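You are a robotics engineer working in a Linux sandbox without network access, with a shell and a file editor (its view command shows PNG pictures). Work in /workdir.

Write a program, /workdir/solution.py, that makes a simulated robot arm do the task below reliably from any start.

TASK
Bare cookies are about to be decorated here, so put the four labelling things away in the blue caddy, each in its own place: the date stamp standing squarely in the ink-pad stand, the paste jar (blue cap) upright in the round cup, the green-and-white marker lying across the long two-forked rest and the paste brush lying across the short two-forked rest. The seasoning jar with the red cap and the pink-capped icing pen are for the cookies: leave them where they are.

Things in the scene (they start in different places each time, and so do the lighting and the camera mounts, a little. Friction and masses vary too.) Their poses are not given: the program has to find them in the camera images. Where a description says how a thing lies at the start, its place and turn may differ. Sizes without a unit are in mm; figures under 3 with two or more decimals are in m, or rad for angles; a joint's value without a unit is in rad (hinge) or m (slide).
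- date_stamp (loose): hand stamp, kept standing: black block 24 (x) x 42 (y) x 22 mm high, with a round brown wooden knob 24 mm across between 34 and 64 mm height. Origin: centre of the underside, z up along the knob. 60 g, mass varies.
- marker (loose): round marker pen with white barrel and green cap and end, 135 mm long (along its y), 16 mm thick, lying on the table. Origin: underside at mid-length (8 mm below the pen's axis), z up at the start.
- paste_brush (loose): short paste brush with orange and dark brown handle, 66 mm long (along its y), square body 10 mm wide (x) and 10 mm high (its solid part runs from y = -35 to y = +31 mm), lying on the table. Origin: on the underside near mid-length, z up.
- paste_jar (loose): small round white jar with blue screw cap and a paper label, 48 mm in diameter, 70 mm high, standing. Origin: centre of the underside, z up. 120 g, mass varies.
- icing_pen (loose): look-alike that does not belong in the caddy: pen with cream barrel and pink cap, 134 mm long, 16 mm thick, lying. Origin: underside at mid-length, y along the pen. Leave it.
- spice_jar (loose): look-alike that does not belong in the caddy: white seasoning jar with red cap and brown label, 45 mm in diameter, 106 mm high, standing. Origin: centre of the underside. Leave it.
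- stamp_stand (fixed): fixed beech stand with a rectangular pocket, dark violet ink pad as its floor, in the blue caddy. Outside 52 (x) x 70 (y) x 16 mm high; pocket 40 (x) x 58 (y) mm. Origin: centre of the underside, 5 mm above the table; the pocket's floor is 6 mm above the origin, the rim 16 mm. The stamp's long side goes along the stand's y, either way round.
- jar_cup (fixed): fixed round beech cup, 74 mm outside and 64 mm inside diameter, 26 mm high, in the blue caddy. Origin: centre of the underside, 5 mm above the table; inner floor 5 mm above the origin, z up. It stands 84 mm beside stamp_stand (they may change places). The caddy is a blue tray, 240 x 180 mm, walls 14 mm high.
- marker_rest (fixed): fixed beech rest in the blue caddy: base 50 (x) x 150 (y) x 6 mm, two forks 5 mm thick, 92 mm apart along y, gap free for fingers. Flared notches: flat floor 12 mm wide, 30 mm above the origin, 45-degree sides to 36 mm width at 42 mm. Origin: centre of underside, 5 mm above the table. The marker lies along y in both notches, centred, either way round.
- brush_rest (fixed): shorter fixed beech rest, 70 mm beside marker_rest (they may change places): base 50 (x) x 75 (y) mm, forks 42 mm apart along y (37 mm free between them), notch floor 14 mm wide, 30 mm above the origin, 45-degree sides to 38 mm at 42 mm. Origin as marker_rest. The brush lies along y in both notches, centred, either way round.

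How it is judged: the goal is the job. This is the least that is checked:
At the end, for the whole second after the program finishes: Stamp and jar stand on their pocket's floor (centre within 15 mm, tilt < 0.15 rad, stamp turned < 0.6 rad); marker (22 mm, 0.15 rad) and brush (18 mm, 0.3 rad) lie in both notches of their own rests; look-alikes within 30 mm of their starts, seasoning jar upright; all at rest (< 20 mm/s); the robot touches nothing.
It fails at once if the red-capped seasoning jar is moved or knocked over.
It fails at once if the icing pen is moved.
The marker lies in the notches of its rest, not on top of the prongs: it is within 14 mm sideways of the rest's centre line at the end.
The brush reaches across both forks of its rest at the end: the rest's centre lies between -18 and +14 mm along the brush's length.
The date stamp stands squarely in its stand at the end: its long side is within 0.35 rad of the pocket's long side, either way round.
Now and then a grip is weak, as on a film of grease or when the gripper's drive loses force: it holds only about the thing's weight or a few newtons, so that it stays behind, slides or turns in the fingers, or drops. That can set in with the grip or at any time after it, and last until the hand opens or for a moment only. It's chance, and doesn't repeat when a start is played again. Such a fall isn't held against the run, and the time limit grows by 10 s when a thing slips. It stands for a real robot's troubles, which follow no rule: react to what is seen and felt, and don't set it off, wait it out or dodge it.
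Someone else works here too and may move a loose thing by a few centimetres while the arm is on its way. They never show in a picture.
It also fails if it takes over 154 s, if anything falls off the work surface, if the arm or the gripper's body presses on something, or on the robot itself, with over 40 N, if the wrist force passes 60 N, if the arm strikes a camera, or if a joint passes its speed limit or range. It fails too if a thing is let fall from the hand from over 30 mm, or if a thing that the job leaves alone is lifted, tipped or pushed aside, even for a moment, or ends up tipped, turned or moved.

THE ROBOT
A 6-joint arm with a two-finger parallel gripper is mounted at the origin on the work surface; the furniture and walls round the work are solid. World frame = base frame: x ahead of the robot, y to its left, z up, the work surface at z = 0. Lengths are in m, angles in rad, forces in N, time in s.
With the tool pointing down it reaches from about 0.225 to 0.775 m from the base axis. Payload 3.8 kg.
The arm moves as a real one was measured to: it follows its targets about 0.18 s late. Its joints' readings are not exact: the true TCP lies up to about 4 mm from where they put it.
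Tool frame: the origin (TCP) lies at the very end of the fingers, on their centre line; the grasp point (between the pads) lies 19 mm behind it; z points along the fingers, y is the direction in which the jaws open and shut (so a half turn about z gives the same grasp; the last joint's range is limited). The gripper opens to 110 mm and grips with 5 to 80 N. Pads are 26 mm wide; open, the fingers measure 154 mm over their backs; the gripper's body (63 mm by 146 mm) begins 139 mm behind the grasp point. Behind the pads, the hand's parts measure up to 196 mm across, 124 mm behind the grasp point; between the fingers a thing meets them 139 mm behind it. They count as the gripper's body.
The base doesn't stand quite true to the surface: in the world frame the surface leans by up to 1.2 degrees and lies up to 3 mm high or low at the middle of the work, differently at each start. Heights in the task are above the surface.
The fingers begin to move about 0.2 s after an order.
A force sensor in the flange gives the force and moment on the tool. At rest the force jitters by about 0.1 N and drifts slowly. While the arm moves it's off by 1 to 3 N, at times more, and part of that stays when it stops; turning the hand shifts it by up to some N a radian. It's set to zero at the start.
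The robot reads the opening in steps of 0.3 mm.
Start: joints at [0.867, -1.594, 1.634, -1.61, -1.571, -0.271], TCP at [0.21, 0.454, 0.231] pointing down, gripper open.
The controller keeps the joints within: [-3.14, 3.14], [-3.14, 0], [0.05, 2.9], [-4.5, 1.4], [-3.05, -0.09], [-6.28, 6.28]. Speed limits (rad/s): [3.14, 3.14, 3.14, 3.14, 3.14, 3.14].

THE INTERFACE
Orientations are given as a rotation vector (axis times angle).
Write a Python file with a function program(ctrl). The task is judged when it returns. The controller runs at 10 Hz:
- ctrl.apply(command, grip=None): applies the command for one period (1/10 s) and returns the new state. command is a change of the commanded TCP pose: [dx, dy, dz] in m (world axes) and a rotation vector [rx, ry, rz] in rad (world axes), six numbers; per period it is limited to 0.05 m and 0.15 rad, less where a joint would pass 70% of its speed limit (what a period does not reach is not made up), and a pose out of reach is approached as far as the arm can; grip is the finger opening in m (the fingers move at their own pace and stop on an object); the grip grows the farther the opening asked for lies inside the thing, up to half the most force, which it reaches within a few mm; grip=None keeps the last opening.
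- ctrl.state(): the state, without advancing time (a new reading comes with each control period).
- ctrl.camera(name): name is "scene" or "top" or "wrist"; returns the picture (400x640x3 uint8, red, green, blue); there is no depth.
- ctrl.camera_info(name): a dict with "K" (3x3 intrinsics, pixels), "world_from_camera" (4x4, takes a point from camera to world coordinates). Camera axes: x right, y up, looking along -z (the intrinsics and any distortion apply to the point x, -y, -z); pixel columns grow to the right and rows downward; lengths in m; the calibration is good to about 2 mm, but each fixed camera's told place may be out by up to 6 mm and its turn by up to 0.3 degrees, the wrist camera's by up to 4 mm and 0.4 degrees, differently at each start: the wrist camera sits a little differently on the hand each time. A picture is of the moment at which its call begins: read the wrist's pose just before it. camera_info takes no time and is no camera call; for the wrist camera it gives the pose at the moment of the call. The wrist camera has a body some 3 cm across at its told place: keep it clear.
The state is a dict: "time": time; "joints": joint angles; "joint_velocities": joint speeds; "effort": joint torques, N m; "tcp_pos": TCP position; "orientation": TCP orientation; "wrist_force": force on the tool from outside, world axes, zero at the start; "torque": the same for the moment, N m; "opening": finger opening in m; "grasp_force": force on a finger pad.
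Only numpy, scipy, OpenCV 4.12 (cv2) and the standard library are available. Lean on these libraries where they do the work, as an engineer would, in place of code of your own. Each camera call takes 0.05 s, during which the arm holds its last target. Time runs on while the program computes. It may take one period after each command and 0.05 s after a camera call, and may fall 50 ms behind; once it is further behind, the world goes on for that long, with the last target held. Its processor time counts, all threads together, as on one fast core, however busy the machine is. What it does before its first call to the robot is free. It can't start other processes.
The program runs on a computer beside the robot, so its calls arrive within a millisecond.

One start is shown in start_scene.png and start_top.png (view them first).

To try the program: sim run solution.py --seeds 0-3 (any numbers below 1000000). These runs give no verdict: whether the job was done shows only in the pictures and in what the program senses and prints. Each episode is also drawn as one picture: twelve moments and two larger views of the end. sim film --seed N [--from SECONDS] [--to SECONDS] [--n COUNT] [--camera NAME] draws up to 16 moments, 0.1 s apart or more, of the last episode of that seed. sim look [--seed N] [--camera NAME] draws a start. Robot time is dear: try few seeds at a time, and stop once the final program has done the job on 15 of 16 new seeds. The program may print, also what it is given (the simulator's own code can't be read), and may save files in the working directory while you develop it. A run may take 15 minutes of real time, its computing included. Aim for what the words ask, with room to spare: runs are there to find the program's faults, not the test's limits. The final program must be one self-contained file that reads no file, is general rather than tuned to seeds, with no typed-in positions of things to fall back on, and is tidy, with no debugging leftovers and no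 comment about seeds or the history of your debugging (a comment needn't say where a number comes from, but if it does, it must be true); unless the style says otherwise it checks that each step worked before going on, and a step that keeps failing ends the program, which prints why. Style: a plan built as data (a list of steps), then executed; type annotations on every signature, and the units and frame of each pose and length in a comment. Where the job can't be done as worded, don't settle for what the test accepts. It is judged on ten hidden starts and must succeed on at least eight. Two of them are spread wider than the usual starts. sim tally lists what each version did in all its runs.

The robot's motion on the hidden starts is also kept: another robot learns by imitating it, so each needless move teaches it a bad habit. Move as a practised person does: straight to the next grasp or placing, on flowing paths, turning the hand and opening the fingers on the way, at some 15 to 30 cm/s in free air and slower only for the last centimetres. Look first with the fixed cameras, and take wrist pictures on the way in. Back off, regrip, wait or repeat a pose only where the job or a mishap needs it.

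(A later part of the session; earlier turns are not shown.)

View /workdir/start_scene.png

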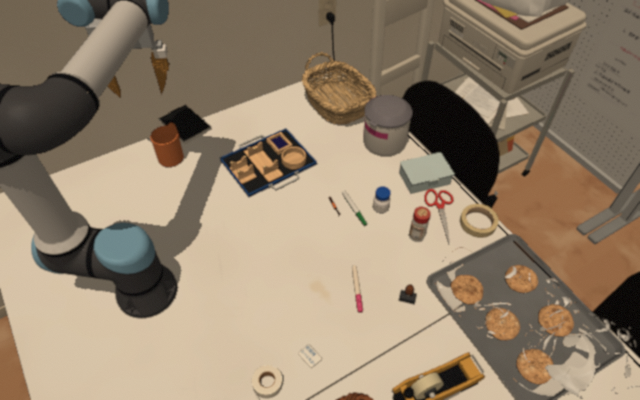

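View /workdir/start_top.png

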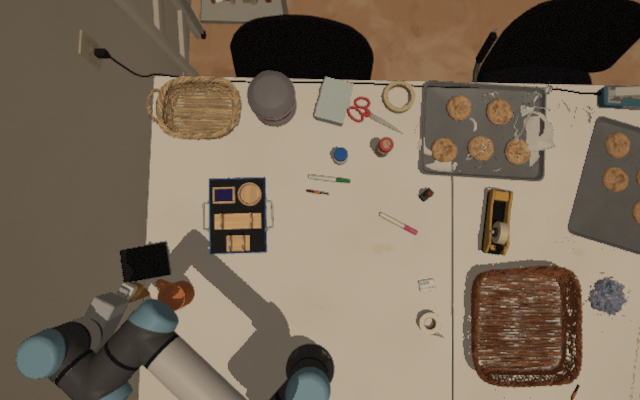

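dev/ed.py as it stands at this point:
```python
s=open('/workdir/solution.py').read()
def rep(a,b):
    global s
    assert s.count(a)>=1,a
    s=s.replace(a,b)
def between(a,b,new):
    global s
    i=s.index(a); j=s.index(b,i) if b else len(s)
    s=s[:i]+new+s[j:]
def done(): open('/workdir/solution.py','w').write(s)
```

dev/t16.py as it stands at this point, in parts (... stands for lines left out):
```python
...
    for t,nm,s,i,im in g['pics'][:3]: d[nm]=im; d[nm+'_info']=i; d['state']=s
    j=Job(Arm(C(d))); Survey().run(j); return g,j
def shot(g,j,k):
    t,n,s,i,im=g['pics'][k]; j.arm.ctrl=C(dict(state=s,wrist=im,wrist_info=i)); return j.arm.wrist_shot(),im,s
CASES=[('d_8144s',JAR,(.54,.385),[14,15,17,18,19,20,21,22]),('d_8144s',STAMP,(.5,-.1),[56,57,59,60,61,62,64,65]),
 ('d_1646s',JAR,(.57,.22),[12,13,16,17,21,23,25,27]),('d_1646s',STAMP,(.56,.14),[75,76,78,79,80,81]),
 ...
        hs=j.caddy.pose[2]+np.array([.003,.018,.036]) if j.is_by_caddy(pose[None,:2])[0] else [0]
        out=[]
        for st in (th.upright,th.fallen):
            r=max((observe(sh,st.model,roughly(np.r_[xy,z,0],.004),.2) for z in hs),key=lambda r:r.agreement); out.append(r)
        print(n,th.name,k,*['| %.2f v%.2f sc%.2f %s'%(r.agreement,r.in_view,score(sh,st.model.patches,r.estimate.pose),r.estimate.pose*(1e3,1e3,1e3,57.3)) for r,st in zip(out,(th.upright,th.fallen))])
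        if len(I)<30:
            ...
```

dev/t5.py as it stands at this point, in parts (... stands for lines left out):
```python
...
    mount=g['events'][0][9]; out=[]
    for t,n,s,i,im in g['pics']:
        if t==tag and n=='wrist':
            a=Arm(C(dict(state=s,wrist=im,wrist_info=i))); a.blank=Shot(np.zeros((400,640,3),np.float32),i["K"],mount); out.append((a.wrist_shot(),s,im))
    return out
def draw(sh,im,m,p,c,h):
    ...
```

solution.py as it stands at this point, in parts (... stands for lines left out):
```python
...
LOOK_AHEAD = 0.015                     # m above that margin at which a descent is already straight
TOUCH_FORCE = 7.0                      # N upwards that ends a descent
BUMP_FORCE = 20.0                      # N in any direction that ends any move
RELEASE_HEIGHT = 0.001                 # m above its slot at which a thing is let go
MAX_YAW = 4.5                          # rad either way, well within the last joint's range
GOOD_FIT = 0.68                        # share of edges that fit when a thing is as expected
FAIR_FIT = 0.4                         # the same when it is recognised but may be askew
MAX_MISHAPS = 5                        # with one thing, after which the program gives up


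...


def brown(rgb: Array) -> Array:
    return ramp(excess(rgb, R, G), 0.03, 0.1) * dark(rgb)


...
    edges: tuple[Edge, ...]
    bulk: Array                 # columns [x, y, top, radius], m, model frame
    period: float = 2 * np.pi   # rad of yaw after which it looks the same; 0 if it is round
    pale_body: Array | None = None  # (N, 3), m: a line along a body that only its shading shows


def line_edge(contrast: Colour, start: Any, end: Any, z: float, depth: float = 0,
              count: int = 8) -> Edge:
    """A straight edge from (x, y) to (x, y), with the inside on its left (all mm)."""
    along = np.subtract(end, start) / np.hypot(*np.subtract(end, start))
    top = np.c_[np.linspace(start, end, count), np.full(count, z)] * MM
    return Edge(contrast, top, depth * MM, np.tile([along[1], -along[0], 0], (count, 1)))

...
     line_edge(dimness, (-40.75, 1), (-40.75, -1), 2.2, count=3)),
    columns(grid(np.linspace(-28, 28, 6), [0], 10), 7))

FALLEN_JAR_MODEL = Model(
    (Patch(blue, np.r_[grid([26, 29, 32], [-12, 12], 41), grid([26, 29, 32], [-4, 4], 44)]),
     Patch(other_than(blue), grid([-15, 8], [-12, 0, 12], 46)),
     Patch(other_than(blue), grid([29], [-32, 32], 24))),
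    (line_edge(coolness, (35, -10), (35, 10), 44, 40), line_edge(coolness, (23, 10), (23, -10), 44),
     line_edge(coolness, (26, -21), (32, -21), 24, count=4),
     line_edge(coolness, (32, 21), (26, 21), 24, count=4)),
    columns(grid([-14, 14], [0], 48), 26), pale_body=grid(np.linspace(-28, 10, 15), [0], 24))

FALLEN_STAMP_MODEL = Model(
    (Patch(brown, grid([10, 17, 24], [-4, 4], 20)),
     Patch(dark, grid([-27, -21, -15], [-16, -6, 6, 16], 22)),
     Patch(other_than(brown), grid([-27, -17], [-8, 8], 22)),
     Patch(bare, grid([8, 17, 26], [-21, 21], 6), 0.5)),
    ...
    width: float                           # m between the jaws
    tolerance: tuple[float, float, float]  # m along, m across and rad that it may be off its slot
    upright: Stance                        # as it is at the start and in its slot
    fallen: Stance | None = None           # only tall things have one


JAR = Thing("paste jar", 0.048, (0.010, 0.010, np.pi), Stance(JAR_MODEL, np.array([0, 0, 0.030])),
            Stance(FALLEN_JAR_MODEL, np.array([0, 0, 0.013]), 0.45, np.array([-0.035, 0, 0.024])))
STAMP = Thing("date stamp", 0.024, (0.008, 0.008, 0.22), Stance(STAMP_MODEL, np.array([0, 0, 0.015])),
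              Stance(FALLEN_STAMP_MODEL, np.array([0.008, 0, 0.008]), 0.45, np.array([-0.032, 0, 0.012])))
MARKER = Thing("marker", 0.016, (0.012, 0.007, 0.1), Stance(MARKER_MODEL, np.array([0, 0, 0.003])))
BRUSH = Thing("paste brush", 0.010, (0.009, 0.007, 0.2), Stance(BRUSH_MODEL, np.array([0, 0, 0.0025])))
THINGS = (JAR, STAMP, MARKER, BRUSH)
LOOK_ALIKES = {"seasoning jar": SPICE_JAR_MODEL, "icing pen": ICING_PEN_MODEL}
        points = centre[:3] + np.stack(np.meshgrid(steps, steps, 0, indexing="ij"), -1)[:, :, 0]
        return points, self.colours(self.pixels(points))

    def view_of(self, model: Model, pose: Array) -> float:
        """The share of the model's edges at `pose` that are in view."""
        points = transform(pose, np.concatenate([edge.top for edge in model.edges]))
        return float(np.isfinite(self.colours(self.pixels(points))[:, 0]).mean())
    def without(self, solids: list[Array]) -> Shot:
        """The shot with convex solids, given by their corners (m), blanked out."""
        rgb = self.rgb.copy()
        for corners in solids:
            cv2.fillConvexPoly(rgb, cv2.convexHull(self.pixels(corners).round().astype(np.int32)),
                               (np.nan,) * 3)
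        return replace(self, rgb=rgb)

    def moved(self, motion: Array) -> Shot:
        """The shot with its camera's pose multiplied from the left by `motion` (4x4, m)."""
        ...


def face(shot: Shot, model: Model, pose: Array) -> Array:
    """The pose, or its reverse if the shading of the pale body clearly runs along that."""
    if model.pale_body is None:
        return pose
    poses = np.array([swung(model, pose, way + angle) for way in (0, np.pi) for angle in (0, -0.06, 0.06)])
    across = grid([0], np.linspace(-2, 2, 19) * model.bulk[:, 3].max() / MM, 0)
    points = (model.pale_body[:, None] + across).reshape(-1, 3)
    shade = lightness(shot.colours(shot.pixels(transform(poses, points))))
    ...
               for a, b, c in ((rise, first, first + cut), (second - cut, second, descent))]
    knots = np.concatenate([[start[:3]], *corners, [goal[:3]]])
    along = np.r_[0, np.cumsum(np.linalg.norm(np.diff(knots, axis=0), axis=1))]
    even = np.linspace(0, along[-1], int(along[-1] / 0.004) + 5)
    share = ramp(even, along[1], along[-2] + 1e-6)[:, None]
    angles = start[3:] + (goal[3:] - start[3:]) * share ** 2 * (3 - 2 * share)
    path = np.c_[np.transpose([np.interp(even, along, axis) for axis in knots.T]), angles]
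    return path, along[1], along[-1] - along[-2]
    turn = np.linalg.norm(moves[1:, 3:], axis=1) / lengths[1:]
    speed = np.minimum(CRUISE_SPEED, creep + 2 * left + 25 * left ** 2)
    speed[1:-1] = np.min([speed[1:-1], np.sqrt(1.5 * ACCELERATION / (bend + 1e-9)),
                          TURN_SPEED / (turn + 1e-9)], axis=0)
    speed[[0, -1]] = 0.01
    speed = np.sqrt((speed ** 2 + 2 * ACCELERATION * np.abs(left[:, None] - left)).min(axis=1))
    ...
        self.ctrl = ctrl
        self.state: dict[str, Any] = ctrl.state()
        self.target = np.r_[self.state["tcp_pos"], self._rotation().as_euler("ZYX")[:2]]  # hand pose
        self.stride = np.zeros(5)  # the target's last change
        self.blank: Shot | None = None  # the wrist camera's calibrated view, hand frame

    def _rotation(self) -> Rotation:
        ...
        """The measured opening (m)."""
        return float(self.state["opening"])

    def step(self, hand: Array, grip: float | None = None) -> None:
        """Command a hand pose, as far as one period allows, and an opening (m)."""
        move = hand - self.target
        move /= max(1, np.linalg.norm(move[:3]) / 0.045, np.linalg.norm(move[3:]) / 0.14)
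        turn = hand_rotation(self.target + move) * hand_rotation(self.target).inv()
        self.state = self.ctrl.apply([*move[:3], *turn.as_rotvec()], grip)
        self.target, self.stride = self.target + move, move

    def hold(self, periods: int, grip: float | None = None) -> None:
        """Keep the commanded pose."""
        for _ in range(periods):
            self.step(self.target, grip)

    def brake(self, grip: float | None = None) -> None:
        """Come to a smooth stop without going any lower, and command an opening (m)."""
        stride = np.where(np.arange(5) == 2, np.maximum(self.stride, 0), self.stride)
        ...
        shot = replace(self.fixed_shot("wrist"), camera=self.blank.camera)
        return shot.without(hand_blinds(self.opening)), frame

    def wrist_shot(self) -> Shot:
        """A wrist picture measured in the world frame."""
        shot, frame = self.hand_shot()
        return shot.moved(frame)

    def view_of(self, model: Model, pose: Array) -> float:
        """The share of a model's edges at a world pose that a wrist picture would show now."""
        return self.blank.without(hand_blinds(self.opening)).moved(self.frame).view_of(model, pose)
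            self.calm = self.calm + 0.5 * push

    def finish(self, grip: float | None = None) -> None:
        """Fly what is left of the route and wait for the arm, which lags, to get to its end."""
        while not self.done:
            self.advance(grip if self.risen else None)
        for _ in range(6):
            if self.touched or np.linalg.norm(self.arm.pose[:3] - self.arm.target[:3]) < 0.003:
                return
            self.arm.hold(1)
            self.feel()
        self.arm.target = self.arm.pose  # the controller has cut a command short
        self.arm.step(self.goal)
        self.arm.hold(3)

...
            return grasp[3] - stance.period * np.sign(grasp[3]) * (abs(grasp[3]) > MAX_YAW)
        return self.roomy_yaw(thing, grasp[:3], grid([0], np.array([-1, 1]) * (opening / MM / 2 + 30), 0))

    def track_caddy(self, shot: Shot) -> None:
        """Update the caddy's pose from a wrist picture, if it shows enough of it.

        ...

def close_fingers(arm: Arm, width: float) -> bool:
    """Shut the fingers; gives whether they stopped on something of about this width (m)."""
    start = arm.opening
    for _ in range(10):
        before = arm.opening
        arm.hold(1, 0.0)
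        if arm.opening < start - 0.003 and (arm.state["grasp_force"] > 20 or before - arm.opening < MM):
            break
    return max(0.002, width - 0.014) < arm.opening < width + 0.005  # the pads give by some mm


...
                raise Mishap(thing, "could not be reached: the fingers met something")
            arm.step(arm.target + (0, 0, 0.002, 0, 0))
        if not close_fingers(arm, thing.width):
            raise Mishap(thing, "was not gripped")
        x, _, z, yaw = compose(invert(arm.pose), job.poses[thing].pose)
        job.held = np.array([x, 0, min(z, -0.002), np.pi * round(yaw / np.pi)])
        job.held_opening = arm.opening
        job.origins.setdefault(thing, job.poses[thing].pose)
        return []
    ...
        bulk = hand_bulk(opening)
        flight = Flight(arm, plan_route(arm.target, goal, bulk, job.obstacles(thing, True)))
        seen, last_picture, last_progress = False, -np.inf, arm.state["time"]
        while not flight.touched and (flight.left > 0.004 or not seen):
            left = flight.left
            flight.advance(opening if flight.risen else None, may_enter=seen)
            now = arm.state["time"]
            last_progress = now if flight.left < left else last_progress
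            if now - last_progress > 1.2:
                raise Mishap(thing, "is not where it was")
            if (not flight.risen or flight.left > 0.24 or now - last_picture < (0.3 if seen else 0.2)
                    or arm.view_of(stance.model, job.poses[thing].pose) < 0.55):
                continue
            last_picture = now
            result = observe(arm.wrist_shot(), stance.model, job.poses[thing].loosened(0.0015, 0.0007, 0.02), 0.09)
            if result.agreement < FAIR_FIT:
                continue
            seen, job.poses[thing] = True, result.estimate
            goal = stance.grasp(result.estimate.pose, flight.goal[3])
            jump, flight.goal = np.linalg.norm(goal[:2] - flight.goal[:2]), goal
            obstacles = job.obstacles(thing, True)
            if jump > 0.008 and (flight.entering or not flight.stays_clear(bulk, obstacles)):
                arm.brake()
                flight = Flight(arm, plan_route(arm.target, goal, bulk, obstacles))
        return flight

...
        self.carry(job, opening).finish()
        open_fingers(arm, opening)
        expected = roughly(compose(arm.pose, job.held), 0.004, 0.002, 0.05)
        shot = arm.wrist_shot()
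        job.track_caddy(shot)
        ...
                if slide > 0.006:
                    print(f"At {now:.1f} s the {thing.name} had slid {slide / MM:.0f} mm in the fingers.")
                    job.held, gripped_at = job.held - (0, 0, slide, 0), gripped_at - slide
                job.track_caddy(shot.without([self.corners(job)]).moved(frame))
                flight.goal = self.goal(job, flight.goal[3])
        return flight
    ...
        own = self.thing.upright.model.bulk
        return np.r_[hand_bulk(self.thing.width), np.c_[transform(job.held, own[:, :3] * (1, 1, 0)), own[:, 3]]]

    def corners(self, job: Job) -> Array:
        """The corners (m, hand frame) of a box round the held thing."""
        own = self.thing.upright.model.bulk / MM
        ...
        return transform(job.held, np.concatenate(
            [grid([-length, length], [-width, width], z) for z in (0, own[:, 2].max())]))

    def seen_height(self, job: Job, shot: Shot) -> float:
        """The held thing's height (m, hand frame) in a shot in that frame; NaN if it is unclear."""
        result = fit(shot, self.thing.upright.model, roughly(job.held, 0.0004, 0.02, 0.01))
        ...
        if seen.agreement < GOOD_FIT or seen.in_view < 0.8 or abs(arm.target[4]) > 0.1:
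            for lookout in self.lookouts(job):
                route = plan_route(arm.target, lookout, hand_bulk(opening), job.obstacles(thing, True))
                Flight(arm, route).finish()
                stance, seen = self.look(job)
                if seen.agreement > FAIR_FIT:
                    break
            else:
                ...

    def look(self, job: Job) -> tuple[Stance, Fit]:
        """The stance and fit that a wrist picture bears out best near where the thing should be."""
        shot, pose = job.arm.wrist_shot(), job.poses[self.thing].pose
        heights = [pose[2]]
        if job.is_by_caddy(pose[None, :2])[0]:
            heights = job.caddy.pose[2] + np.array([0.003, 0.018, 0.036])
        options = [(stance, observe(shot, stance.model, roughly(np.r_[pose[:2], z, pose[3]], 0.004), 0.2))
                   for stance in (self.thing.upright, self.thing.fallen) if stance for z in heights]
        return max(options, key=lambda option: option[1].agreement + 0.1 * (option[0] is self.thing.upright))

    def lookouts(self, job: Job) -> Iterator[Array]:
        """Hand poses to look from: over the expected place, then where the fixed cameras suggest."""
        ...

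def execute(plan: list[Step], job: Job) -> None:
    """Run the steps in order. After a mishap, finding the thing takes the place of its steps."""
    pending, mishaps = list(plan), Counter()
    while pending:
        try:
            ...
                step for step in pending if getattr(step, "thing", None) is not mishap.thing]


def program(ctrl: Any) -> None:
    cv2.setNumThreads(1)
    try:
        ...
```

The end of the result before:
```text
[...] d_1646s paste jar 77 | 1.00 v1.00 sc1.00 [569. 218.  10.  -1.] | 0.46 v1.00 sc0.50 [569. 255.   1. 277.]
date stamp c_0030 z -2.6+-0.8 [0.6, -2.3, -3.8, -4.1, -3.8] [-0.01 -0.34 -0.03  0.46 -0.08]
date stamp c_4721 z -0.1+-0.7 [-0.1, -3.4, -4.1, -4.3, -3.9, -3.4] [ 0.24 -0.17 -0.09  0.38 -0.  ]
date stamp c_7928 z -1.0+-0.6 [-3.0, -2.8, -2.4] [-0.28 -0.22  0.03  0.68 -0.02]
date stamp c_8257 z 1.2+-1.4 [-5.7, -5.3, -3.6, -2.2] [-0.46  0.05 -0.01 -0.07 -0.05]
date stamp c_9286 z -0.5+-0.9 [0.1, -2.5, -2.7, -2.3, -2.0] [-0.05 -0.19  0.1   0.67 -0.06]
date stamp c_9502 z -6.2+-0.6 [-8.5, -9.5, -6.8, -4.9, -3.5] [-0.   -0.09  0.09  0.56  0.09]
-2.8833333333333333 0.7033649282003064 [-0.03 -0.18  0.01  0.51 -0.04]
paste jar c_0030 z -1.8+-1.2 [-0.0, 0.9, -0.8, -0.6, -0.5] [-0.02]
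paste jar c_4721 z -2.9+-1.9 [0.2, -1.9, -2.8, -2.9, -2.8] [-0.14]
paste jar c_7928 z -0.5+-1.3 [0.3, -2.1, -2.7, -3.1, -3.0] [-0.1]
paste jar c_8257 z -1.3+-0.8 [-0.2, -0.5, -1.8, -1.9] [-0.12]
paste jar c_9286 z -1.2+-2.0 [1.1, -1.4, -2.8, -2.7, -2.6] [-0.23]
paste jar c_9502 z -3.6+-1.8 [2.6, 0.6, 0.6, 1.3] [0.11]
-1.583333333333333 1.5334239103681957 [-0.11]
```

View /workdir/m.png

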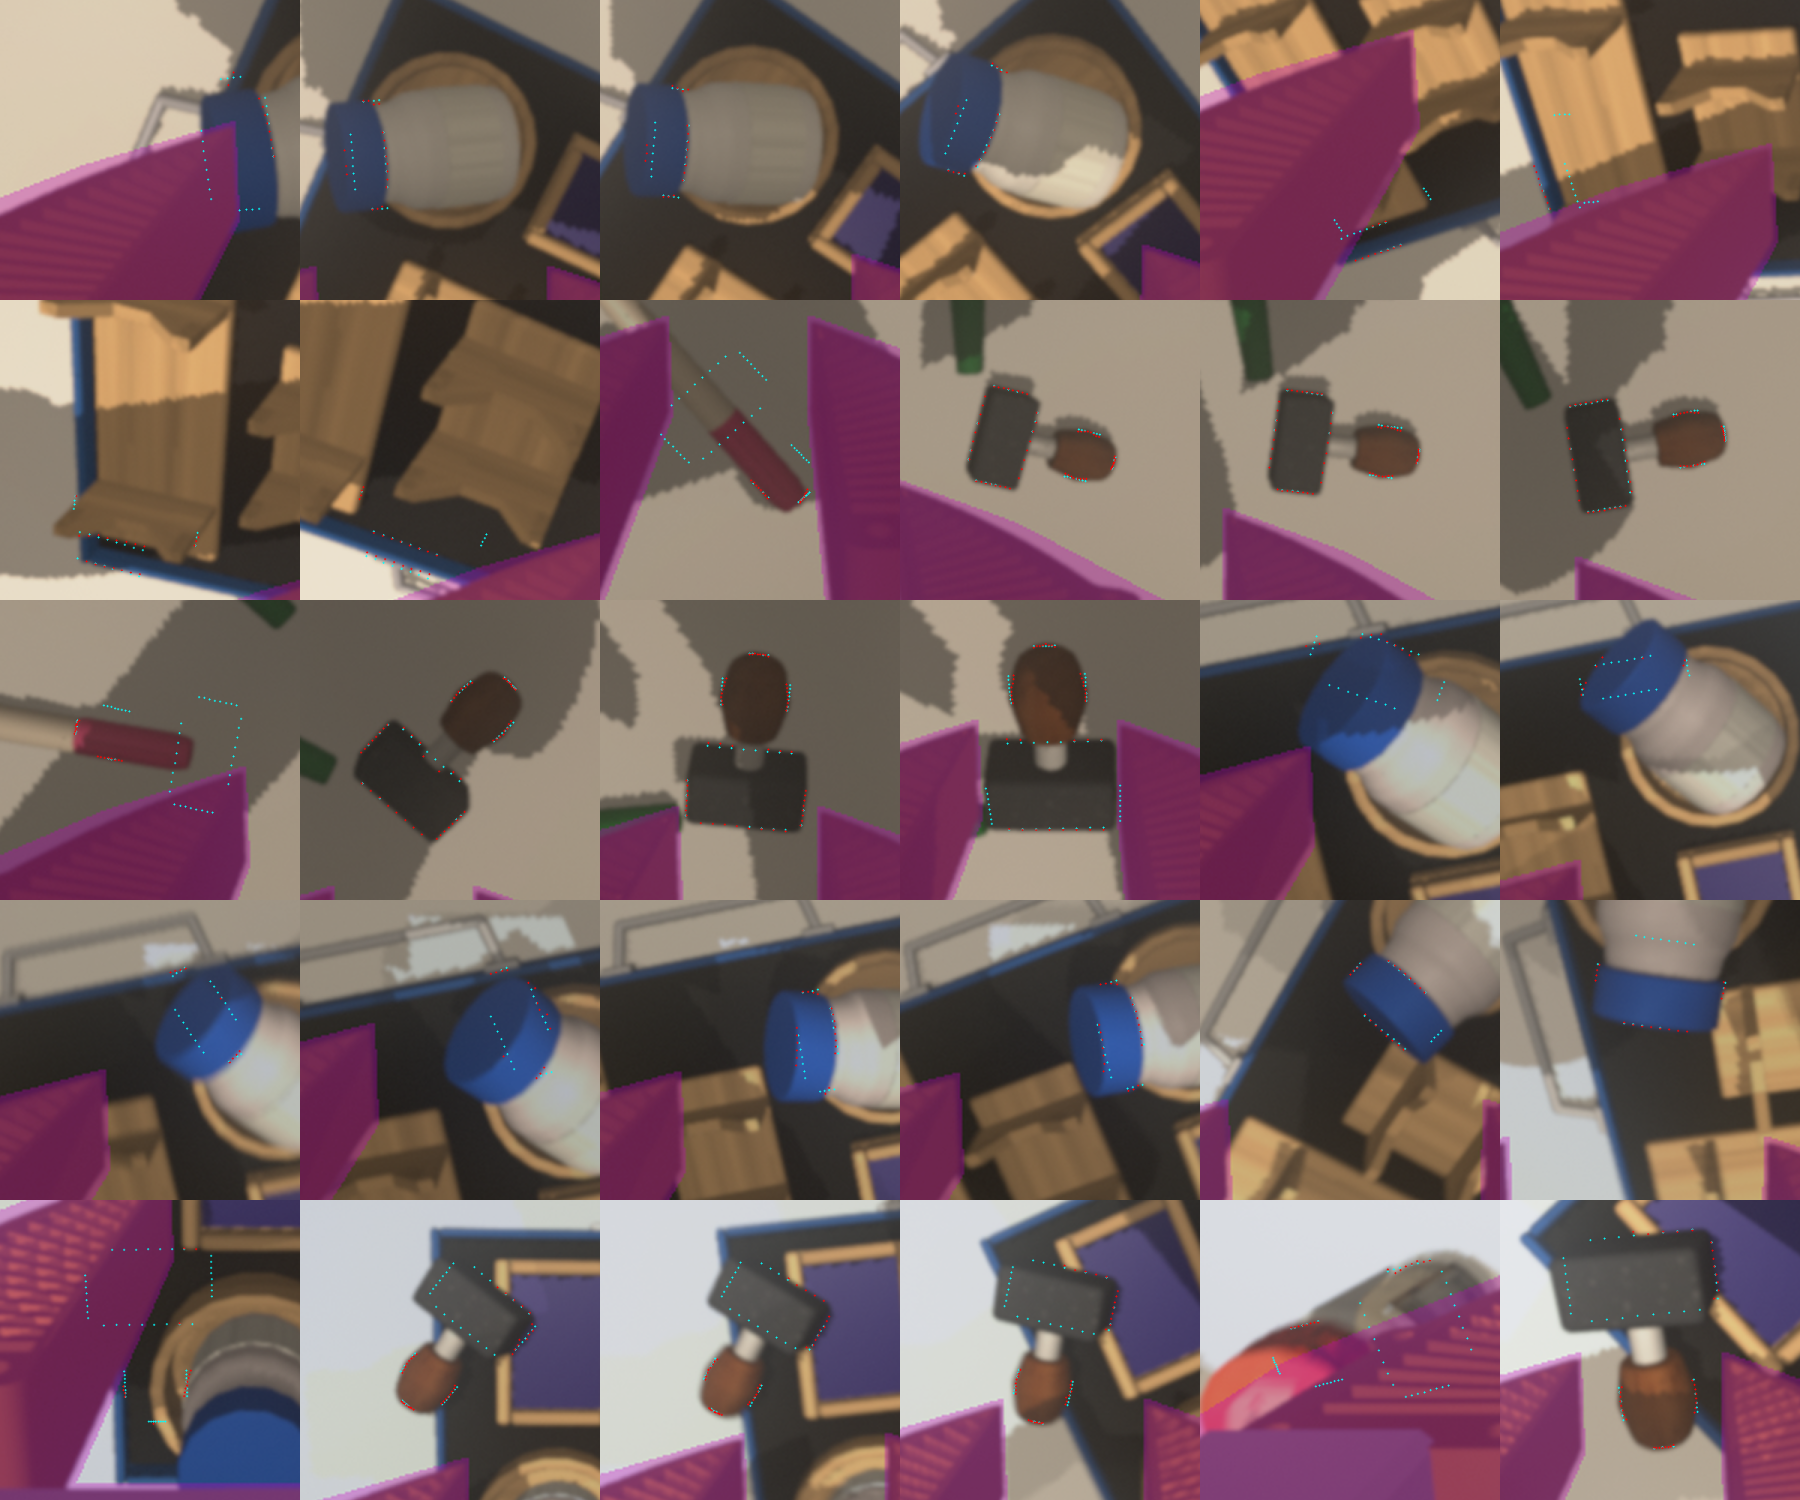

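```bash
cd /workdir/dev && cp ../solution.py sol_v7.py && cat > e20.py <<'E'
from ed import *
rep('''MAX_MISHAPS = 5                        # with one thing, after which the program gives up''',
    '''MAX_TRIES = 6                          # of one step, after which the program gives up''')
rep('''    return ramp(excess(rgb, R, G), 0.03, 0.1) * dark(rgb)''',
    '''    return ramp(excess(rgb, R, G), 0.03, 0.1) * ramp(excess(rgb, B, G), 0.05, 0.02) * dark(rgb)''')
between('FALLEN_JAR_MODEL = Model(','FALLEN_STAMP_MODEL = Model(','''FALLEN_JAR_MODEL = Model(
    (Patch(blue, np.r_[grid([22, 27, 32], [-14, 14], 39), grid([22, 27, 32], [-5, 5], 44)]),
     Patch(bare, grid([-20, -6, 8], [-12, 0, 12], 46), 0.2),
     Patch(other_than(blue), grid([-15, 8], [-12, 0, 12], 46)),
     Patch(other_than(blue), grid([27], [-32, 32], 24))),
    (line_edge(coolness, (35, -10), (35, 10), 44, 40),
     line_edge(coolness, (19, 10), (19, -10), 44),
     line_edge(coolness, (23, -21), (31, -21), 24, count=6),
     line_edge(coolness, (31, 21), (23, 21), 24, count=6)),
    columns(grid([-14, 14], [0], 48), 26), pale_body=grid(np.linspace(-28, 10, 15), [0], 24))

''')
rep('''        for corners in solids:
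            cv2.fillConvexPoly(rgb, cv2.convexHull(self.pixels(corners).round().astype(np.int32)),
                               (np.nan,) * 3)
''','''        for corners in solids:
            if ((self.camera[:3, 3] - corners) @ self.camera[:3, 2] > MM).all():  # ahead of the camera
                outline = cv2.convexHull(self.pixels(corners).round().astype(np.int32))
                cv2.fillConvexPoly(rgb, outline, (np.nan,) * 3)
''')
rep('''    """The pose, or its reverse if the shading of the pale body clearly runs along that."""''',
    '''    """The pose, or its reverse if the pale body's colour or shading clearly runs along that."""''')
rep('''    across = grid([0], np.linspace(-2, 2, 19)''','''    ahead, behind = score(shot, model.patches, poses[[0, 3]])
    if min(ahead, behind) < 0.5 * max(ahead, behind):
        return poses[3] if behind > ahead else pose
    across = grid([0], np.linspace(-2, 2, 19)''')
# routes
rep('''    even = np.linspace(0, along[-1], int(along[-1] / 0.004) + 5)
    share = ramp(even, along[1], along[-2] + 1e-6)[:, None]
''','''    spacing = np.clip(0.02 * (along[-2] - along[1]) / (np.abs(goal - start)[3:].max() + 1e-6), MM, 0.004)
    even = np.linspace(0, along[-1], int(along[-1] / spacing) + 5)
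    share = ramp(even, along[1], along[-2] + 1e-6)[:, None]
''')
rep('''                          TURN_SPEED / (turn + 1e-9)], axis=0)''','''                          TURN_SPEED * np.cos(hands[1:-1, 4]) / (turn + 1e-9)], axis=0)''')
# arm
rep('''        self.stride = np.zeros(5)  # the target's last change
''','''        self.aim = self._rotation()     # the commanded orientation, world frame
        self.stride = np.zeros(5)       # the target's last change
''')
rep('''        turn = hand_rotation(self.target + move) * hand_rotation(self.target).inv()
        self.state = self.ctrl.apply([*move[:3], *turn.as_rotvec()], grip)
        self.target, self.stride = self.target + move, move
''','''        aim = hand_rotation(self.target + move)
        self.state = self.ctrl.apply([*move[:3], *(aim * self.aim.inv()).as_rotvec()], grip)
        self.target, self.aim, self.stride = self.target + move, aim, move
''')
rep('''    def brake(self''','''    def resync(self) -> None:
        """Come to rest and take up the controller's target anew, as it may have cut a command short."""
        for _ in range(6):
            if np.abs(self.state["joint_velocities"]).max() > 0.005:
                self.hold(1)
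        self.target, self.aim = self.pose, self._rotation()

    def brake(self''')
rep('''    def step(self, hand''','''    @property
    def has_arrived(self) -> bool:
        """Whether the hand, which lags, is as good as at its target."""
        return bool(np.linalg.norm(self.state["tcp_pos"] - self.target[:3]) < 0.003
                    and (self._rotation() * self.aim.inv()).magnitude() < 0.02)

    def step(self, hand''')
rep('''            if self.touched or np.linalg.norm(self.arm.pose[:3] - self.arm.target[:3]) < 0.003:''','''            if self.touched or self.arm.has_arrived:''')
rep('''        self.arm.target = self.arm.pose  # the controller has cut a command short
''','''        self.arm.resync()
''')
rep('''and wait for the arm, which lags, to get to its end."""''','''and wait for the hand to get to its end."""''')
# job
rep('''    def track_caddy(self''','''    def wrist_shot(self) -> Shot:
        """A wrist picture measured in the world frame, with the look-alikes blanked out."""
        shot, frame = self.arm.hand_shot()
        return shot.moved(frame).without([transform(pose, model.box) for model, pose in self.look_alikes.items()])

    def track_caddy(self''')
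between('''    def wrist_shot(self) -> Shot:
        """A wrist picture measured in the world frame."""''','''    def view_of(self, model: Model, pose: Array) -> float:
        """The share of a model's edges at a world''','')
rep('job.arm.wrist_shot()','job.wrist_shot()'); rep('arm.wrist_shot()','job.wrist_shot()')
rep('''a line along a body that only its shading shows
''','''a line along a body that only its shading shows

    @property
    def box(self) -> Array:
        """The corners (m, model frame) of a box round its bulk."""
        x, y = (np.abs(self.bulk[:, :2]) + self.bulk[:, 3:]).max(axis=0) / MM
        return np.concatenate([grid([-x, x], [-y, y], z) for z in (0, self.bulk[:, 2].max() / MM)])
''')
between('    def corners(self, job','    def seen_height','')
rep('''job.track_caddy(shot.without([self.corners(job)]).moved(frame))''','''job.track_caddy(shot.without([transform(job.held, thing.upright.model.box)]).moved(frame))''')
# pick
rep('''            raise Mishap(thing, "was not gripped")
''','''            raise Mishap(thing, "was not gripped")
        if arm.state["grasp_force"] < FIRM_GRIP:
            raise Mishap(thing, "is gripped too weakly")
''')
rep('''RELEASE_HEIGHT =''','''FIRM_GRIP = 12.0                       # N on a pad, below which a thing is not lifted
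RELEASE_HEIGHT =''')
between('''    start = arm.opening
    for _ in range(10):''','''    return max(0.002, width''','''    start, still = arm.opening, 0
    for _ in range(12):
        before = arm.opening
        arm.hold(1, 0.0)
        still = still + 1 if before - arm.opening < MM and arm.opening < start - 0.003 else 0
        if arm.state["grasp_force"] > 20 or still > 1:
            break
''')
rep('''            if result.agreement < FAIR_FIT:
                continue
            seen, job.poses[thing] = True, result.estimate
            goal = stance.grasp(result.estimate.pose, flight.goal[3])
            jump, flight.goal = np.linalg.norm(goal[:2] - flight.goal[:2]), goal
            obstacles''','''            goal = stance.grasp(result.estimate.pose, flight.goal[3])
            jump = np.linalg.norm(goal[:2] - flight.goal[:2])
            if result.agreement < (GOOD_FIT if jump > 0.02 else FAIR_FIT):
                continue
            seen, job.poses[thing], flight.goal = True, result.estimate, goal
            obstacles''')
rep('''            if now - last_progress > 1.2:''','''            if now - last_progress > 1.2 or now > deadline:''')
rep('''        while not flight.touched and (flight.left > 0.004 or not seen):''','''        deadline = last_progress + flight.route.times[-1] + 6
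        while not flight.touched and (flight.left > 0.004 or not seen):''')
rep('''np.array([0, 0, 0.003])))''','''np.array([0, 0, 0.0025])))''')
# find
rep('''                Flight(arm, route).finish()
''','''                Flight(arm, route).finish()
                arm.resync()
''')
rep('''        return max(options, key=lambda option: option[1].agreement + 0.1 * (option[0] is self.thing.upright))''',
'''        return max(options, key=lambda option: option[1].agreement
                   * score(shot, option[0].model.patches, option[1].estimate.pose))''')
between('''    pending, mishaps = list(plan)''','''def program''','''    pending, tries = list(plan), Counter()
    while pending:
        step = pending[0]
        tries[step] += 1
        if tries[step] > MAX_TRIES:
            raise Failure(f"the step {step} has been tried {MAX_TRIES} times in vain")
        try:
            pending = step.run(job) + pending[1:]
        except Mishap as mishap:
            print(f"At {job.arm.state['time']:.1f} s {mishap}.")
            pending = [Find(mishap.thing)] + [
                later for later in pending if getattr(later, "thing", None) is not mishap.thing]


''')
rep('''    fallen: Stance | None = None           # only tall things have one
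''','''    fallen: Stance | None = None           # only tall things have one

    def __repr__(self) -> str:
        return self.name
''')
done()
E
python3 e20.py && sed -i 's/j.arm.wrist_shot()/j.wrist_shot()/' t16.py && sed -i 's/out.append((a.wrist_shot(),s,im))/out.append(((lambda q:q[0].moved(q[1]))(a.hand_shot()),s,im))/' t5.py && sed -i 's/key=lambda r:r.agreement)/key=lambda r:r.agreement*score(sh,st.model.patches,r.estimate.pose))/' t16.py && python3 t16.py
```

View /workdir/m.png

```text
d_8144s paste jar 14 | 0.67 v0.72 sc0.48 [528. 417.  19.   0.] | 0.00 v1.00 sc0.00 [531. 375.   3.  25.]
d_8144s paste jar 15 | 0.48 v1.00 sc0.43 [526. 407.  17. -12.] | 0.61 v1.00 sc0.79 [537. 390.  32. 491.]
d_8144s paste jar 17 | 0.35 v1.00 sc0.50 [518. 418.  21.   0.] | 0.86 v1.00 sc0.81 [535. 384.  15. 485.]
d_8144s paste jar 18 | 0.32 v1.00 sc0.49 [521. 422.  19.   0.] | 0.71 v1.00 sc0.77 [536. 385.  24. 483.]
d_8144s paste jar 19 | 0.56 v1.00 sc0.83 [517. 422.   4.   1.] | 0.68 v1.00 sc0.74 [538. 390.  38. 486.]
d_8144s paste jar 20 | 0.44 v1.00 sc0.90 [519. 421.   2.  -1.] | 0.64 v1.00 sc0.63 [539. 395.  38. 492.]
d_8144s paste jar 21 | 1.00 v1.00 sc0.97 [515. 421.  -1.  11.] | 0.64 v1.00 sc0.78 [529. 398.  32. 485.]
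d_8144s paste jar 22 | 0.82 v1.00 sc0.96 [511. 421.  -0.   0.] | 0.68 v1.00 sc0.77 [528. 397.  28. 485.]
d_8144s date stamp 56 | 0.00 v0.00 sc0.00 [ 500. -100.    0.    0.] | 0.00 v0.00 sc0.00 [ 500. -100.    0.    0.]
d_8144s date stamp 57 | 0.48 v1.00 sc0.32 [ 519. -133.    0.  114.] | 1.00 v1.00 sc0.99 [ 513. -133.   -6.  309.]
d_8144s date stamp 59 | 0.00 v1.00 sc0.00 [ 499. -107.    8.    9.] | 1.00 v1.00 sc0.99 [ 513. -132.   -6.  309.]
d_8144s date stamp 60 | 0.00 v1.00 sc0.00 [ 498. -110.    6.   33.] | 1.00 v1.00 sc1.00 [ 512. -132.   -5.  309.]
d_8144s date stamp 61 | 0.48 v1.00 sc0.32 [ 533. -137.    2.   52.] | 1.00 v1.00 sc0.48 [ 512. -131.   -4.  309.]
d_8144s date stamp 62 | 0.38 v1.00 sc0.44 [ 537. -142.    4.   21.] | 0.95 v1.00 sc0.61 [ 512. -131.   -5.  309.]
d_8144s date stamp 64 | 0.27 v1.00 sc0.36 [ 538. -159.   -4.  139.] | 0.95 v1.00 sc0.65 [ 513. -131.   -2.  309.]
d_8144s date stamp 65 | 0.23 v1.00 sc0.53 [ 537. -160.   -5.  133.] | 0.71 v0.86 sc0.90 [ 514. -133.    0.  312.]
d_1646s paste jar 12 | 0.28 v0.97 sc0.81 [557. 257.   3.  -0.] | 0.75 v1.00 sc1.00 [566. 220.   3. 477.]
d_1646s paste jar 13 | 0.50 v1.00 sc0.54 [564. 244.  21.  -0.] | 0.93 v1.00 sc0.85 [567. 221.  21. 473.]
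d_1646s paste jar 16 | 0.40 v1.00 sc0.69 [557. 262.  17. -10.] | 0.54 v1.00 sc0.62 [568. 238.  42. 484.]
d_1646s paste jar 17 | 0.35 v1.00 sc0.86 [557. 257.   4.   0.] | 0.68 v1.00 sc0.82 [569. 226.  38. 475.]
d_1646s paste jar 21 | 0.26 v1.00 sc0.70 [536. 239.   4.   0.] | 0.79 v1.00 sc1.00 [564. 215.   1. 511.]
d_1646s paste jar 23 | 0.50 v1.00 sc0.60 [549. 236.  20.  -0.] | 0.82 v1.00 sc1.00 [563. 216.   3. 511.]
d_1646s paste jar 25 | 0.33 v1.00 sc0.53 [539. 238.   3.   0.] | 0.71 v1.00 sc0.92 [569. 222.  41. 515.]
d_1646s paste jar 27 | 0.44 v1.00 sc0.40 [552. 226.   1.   2.] | 0.82 v1.00 sc0.99 [569. 215.  33. 509.]
d_1646s date stamp 75 | 0.24 v0.58 sc0.38 [497. 147.  39.  48.] | 0.33 v0.84 sc0.54 [594. 215.  13. 260.]
d_1646s date stamp 76 | 0.56 v1.00 sc0.57 [601. 138.  -1.  42.] | 0.48 v1.00 sc0.75 [579. 136.  41.  -3.]
d_1646s date stamp 78 | 0.45 v1.00 sc0.62 [596. 134.  18.  40.] | 0.66 v1.00 sc0.75 [593. 128.   6.  38.]
d_1646s date stamp 79 | 0.56 v1.00 sc0.58 [603. 137.  -4.  34.] | 0.66 v1.00 sc0.75 [593. 129.   7.  39.]
d_1646s date stamp 80 | 0.56 v1.00 sc0.71 [601. 138.  -1.  43.] | 0.66 v1.00 sc0.80 [595. 129.   2.  46.]
d_1646s date stamp 81 | 0.45 v1.00 sc0.74 [601. 139.  -4.  40.] | 0.66 v1.00 sc1.00 [592. 130.  11.  40.]
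d_8144s paste jar 25 | 1.00 v1.00 sc1.00 [723. 135.  -0.  -1.] | 0.54 v1.00 sc0.82 [683. 123.   1.  17.]
d_8144s paste jar 27 | 1.00 v1.00 sc1.00 [723. 135.  -0.  -1.] | 0.50 v1.00 sc0.83 [683. 120.   3.  22.]
d_8144s date stamp 48 | 0.98 v1.00 sc0.43 [ 414. -220.   -2.   12.] | 0.54 v1.00 sc0.26 [ 430. -219.    4.  180.]
d_8144s date stamp 50 | 0.97 v1.00 sc0.91 [ 414. -219.   -2.   11.] | 0.54 v1.00 sc0.43 [ 429. -222.    8.  171.]
d_8144s date stamp 68 | 0.94 v1.00 sc0.98 [ 516. -132.   -1.   33.] | 0.46 v1.00 sc0.63 [ 519. -110.    3.  255.]
d_8144s date stamp 70 | 0.94 v1.00 sc0.98 [ 516. -132.   -2.   33.] | 0.50 v1.00 sc0.67 [ 519. -108.    2.  256.]
d_8144s paste jar 39 | 1.00 v1.00 sc1.00 [541. 385.   8.  -0.] | 0.46 v1.00 sc0.27 [579. 399.  24. 206.]
d_8144s paste jar 40 | 0.00 v0.00 sc0.00 [540. 385.   3.   0.] | 0.29 v0.93 sc0.40 [399. 150.  39.  16.]
d_1646s paste jar 76 | 1.00 v1.00 sc1.00 [569. 219.  10.  -1.] | 0.68 v1.00 sc0.92 [583. 248.  51. 603.]
d_1646s paste jar 77 | 1.00 v1.00 sc1.00 [569. 218.  10.  -1.] | 0.68 v1.00 sc0.92 [583. 248.  50. 604.]
```

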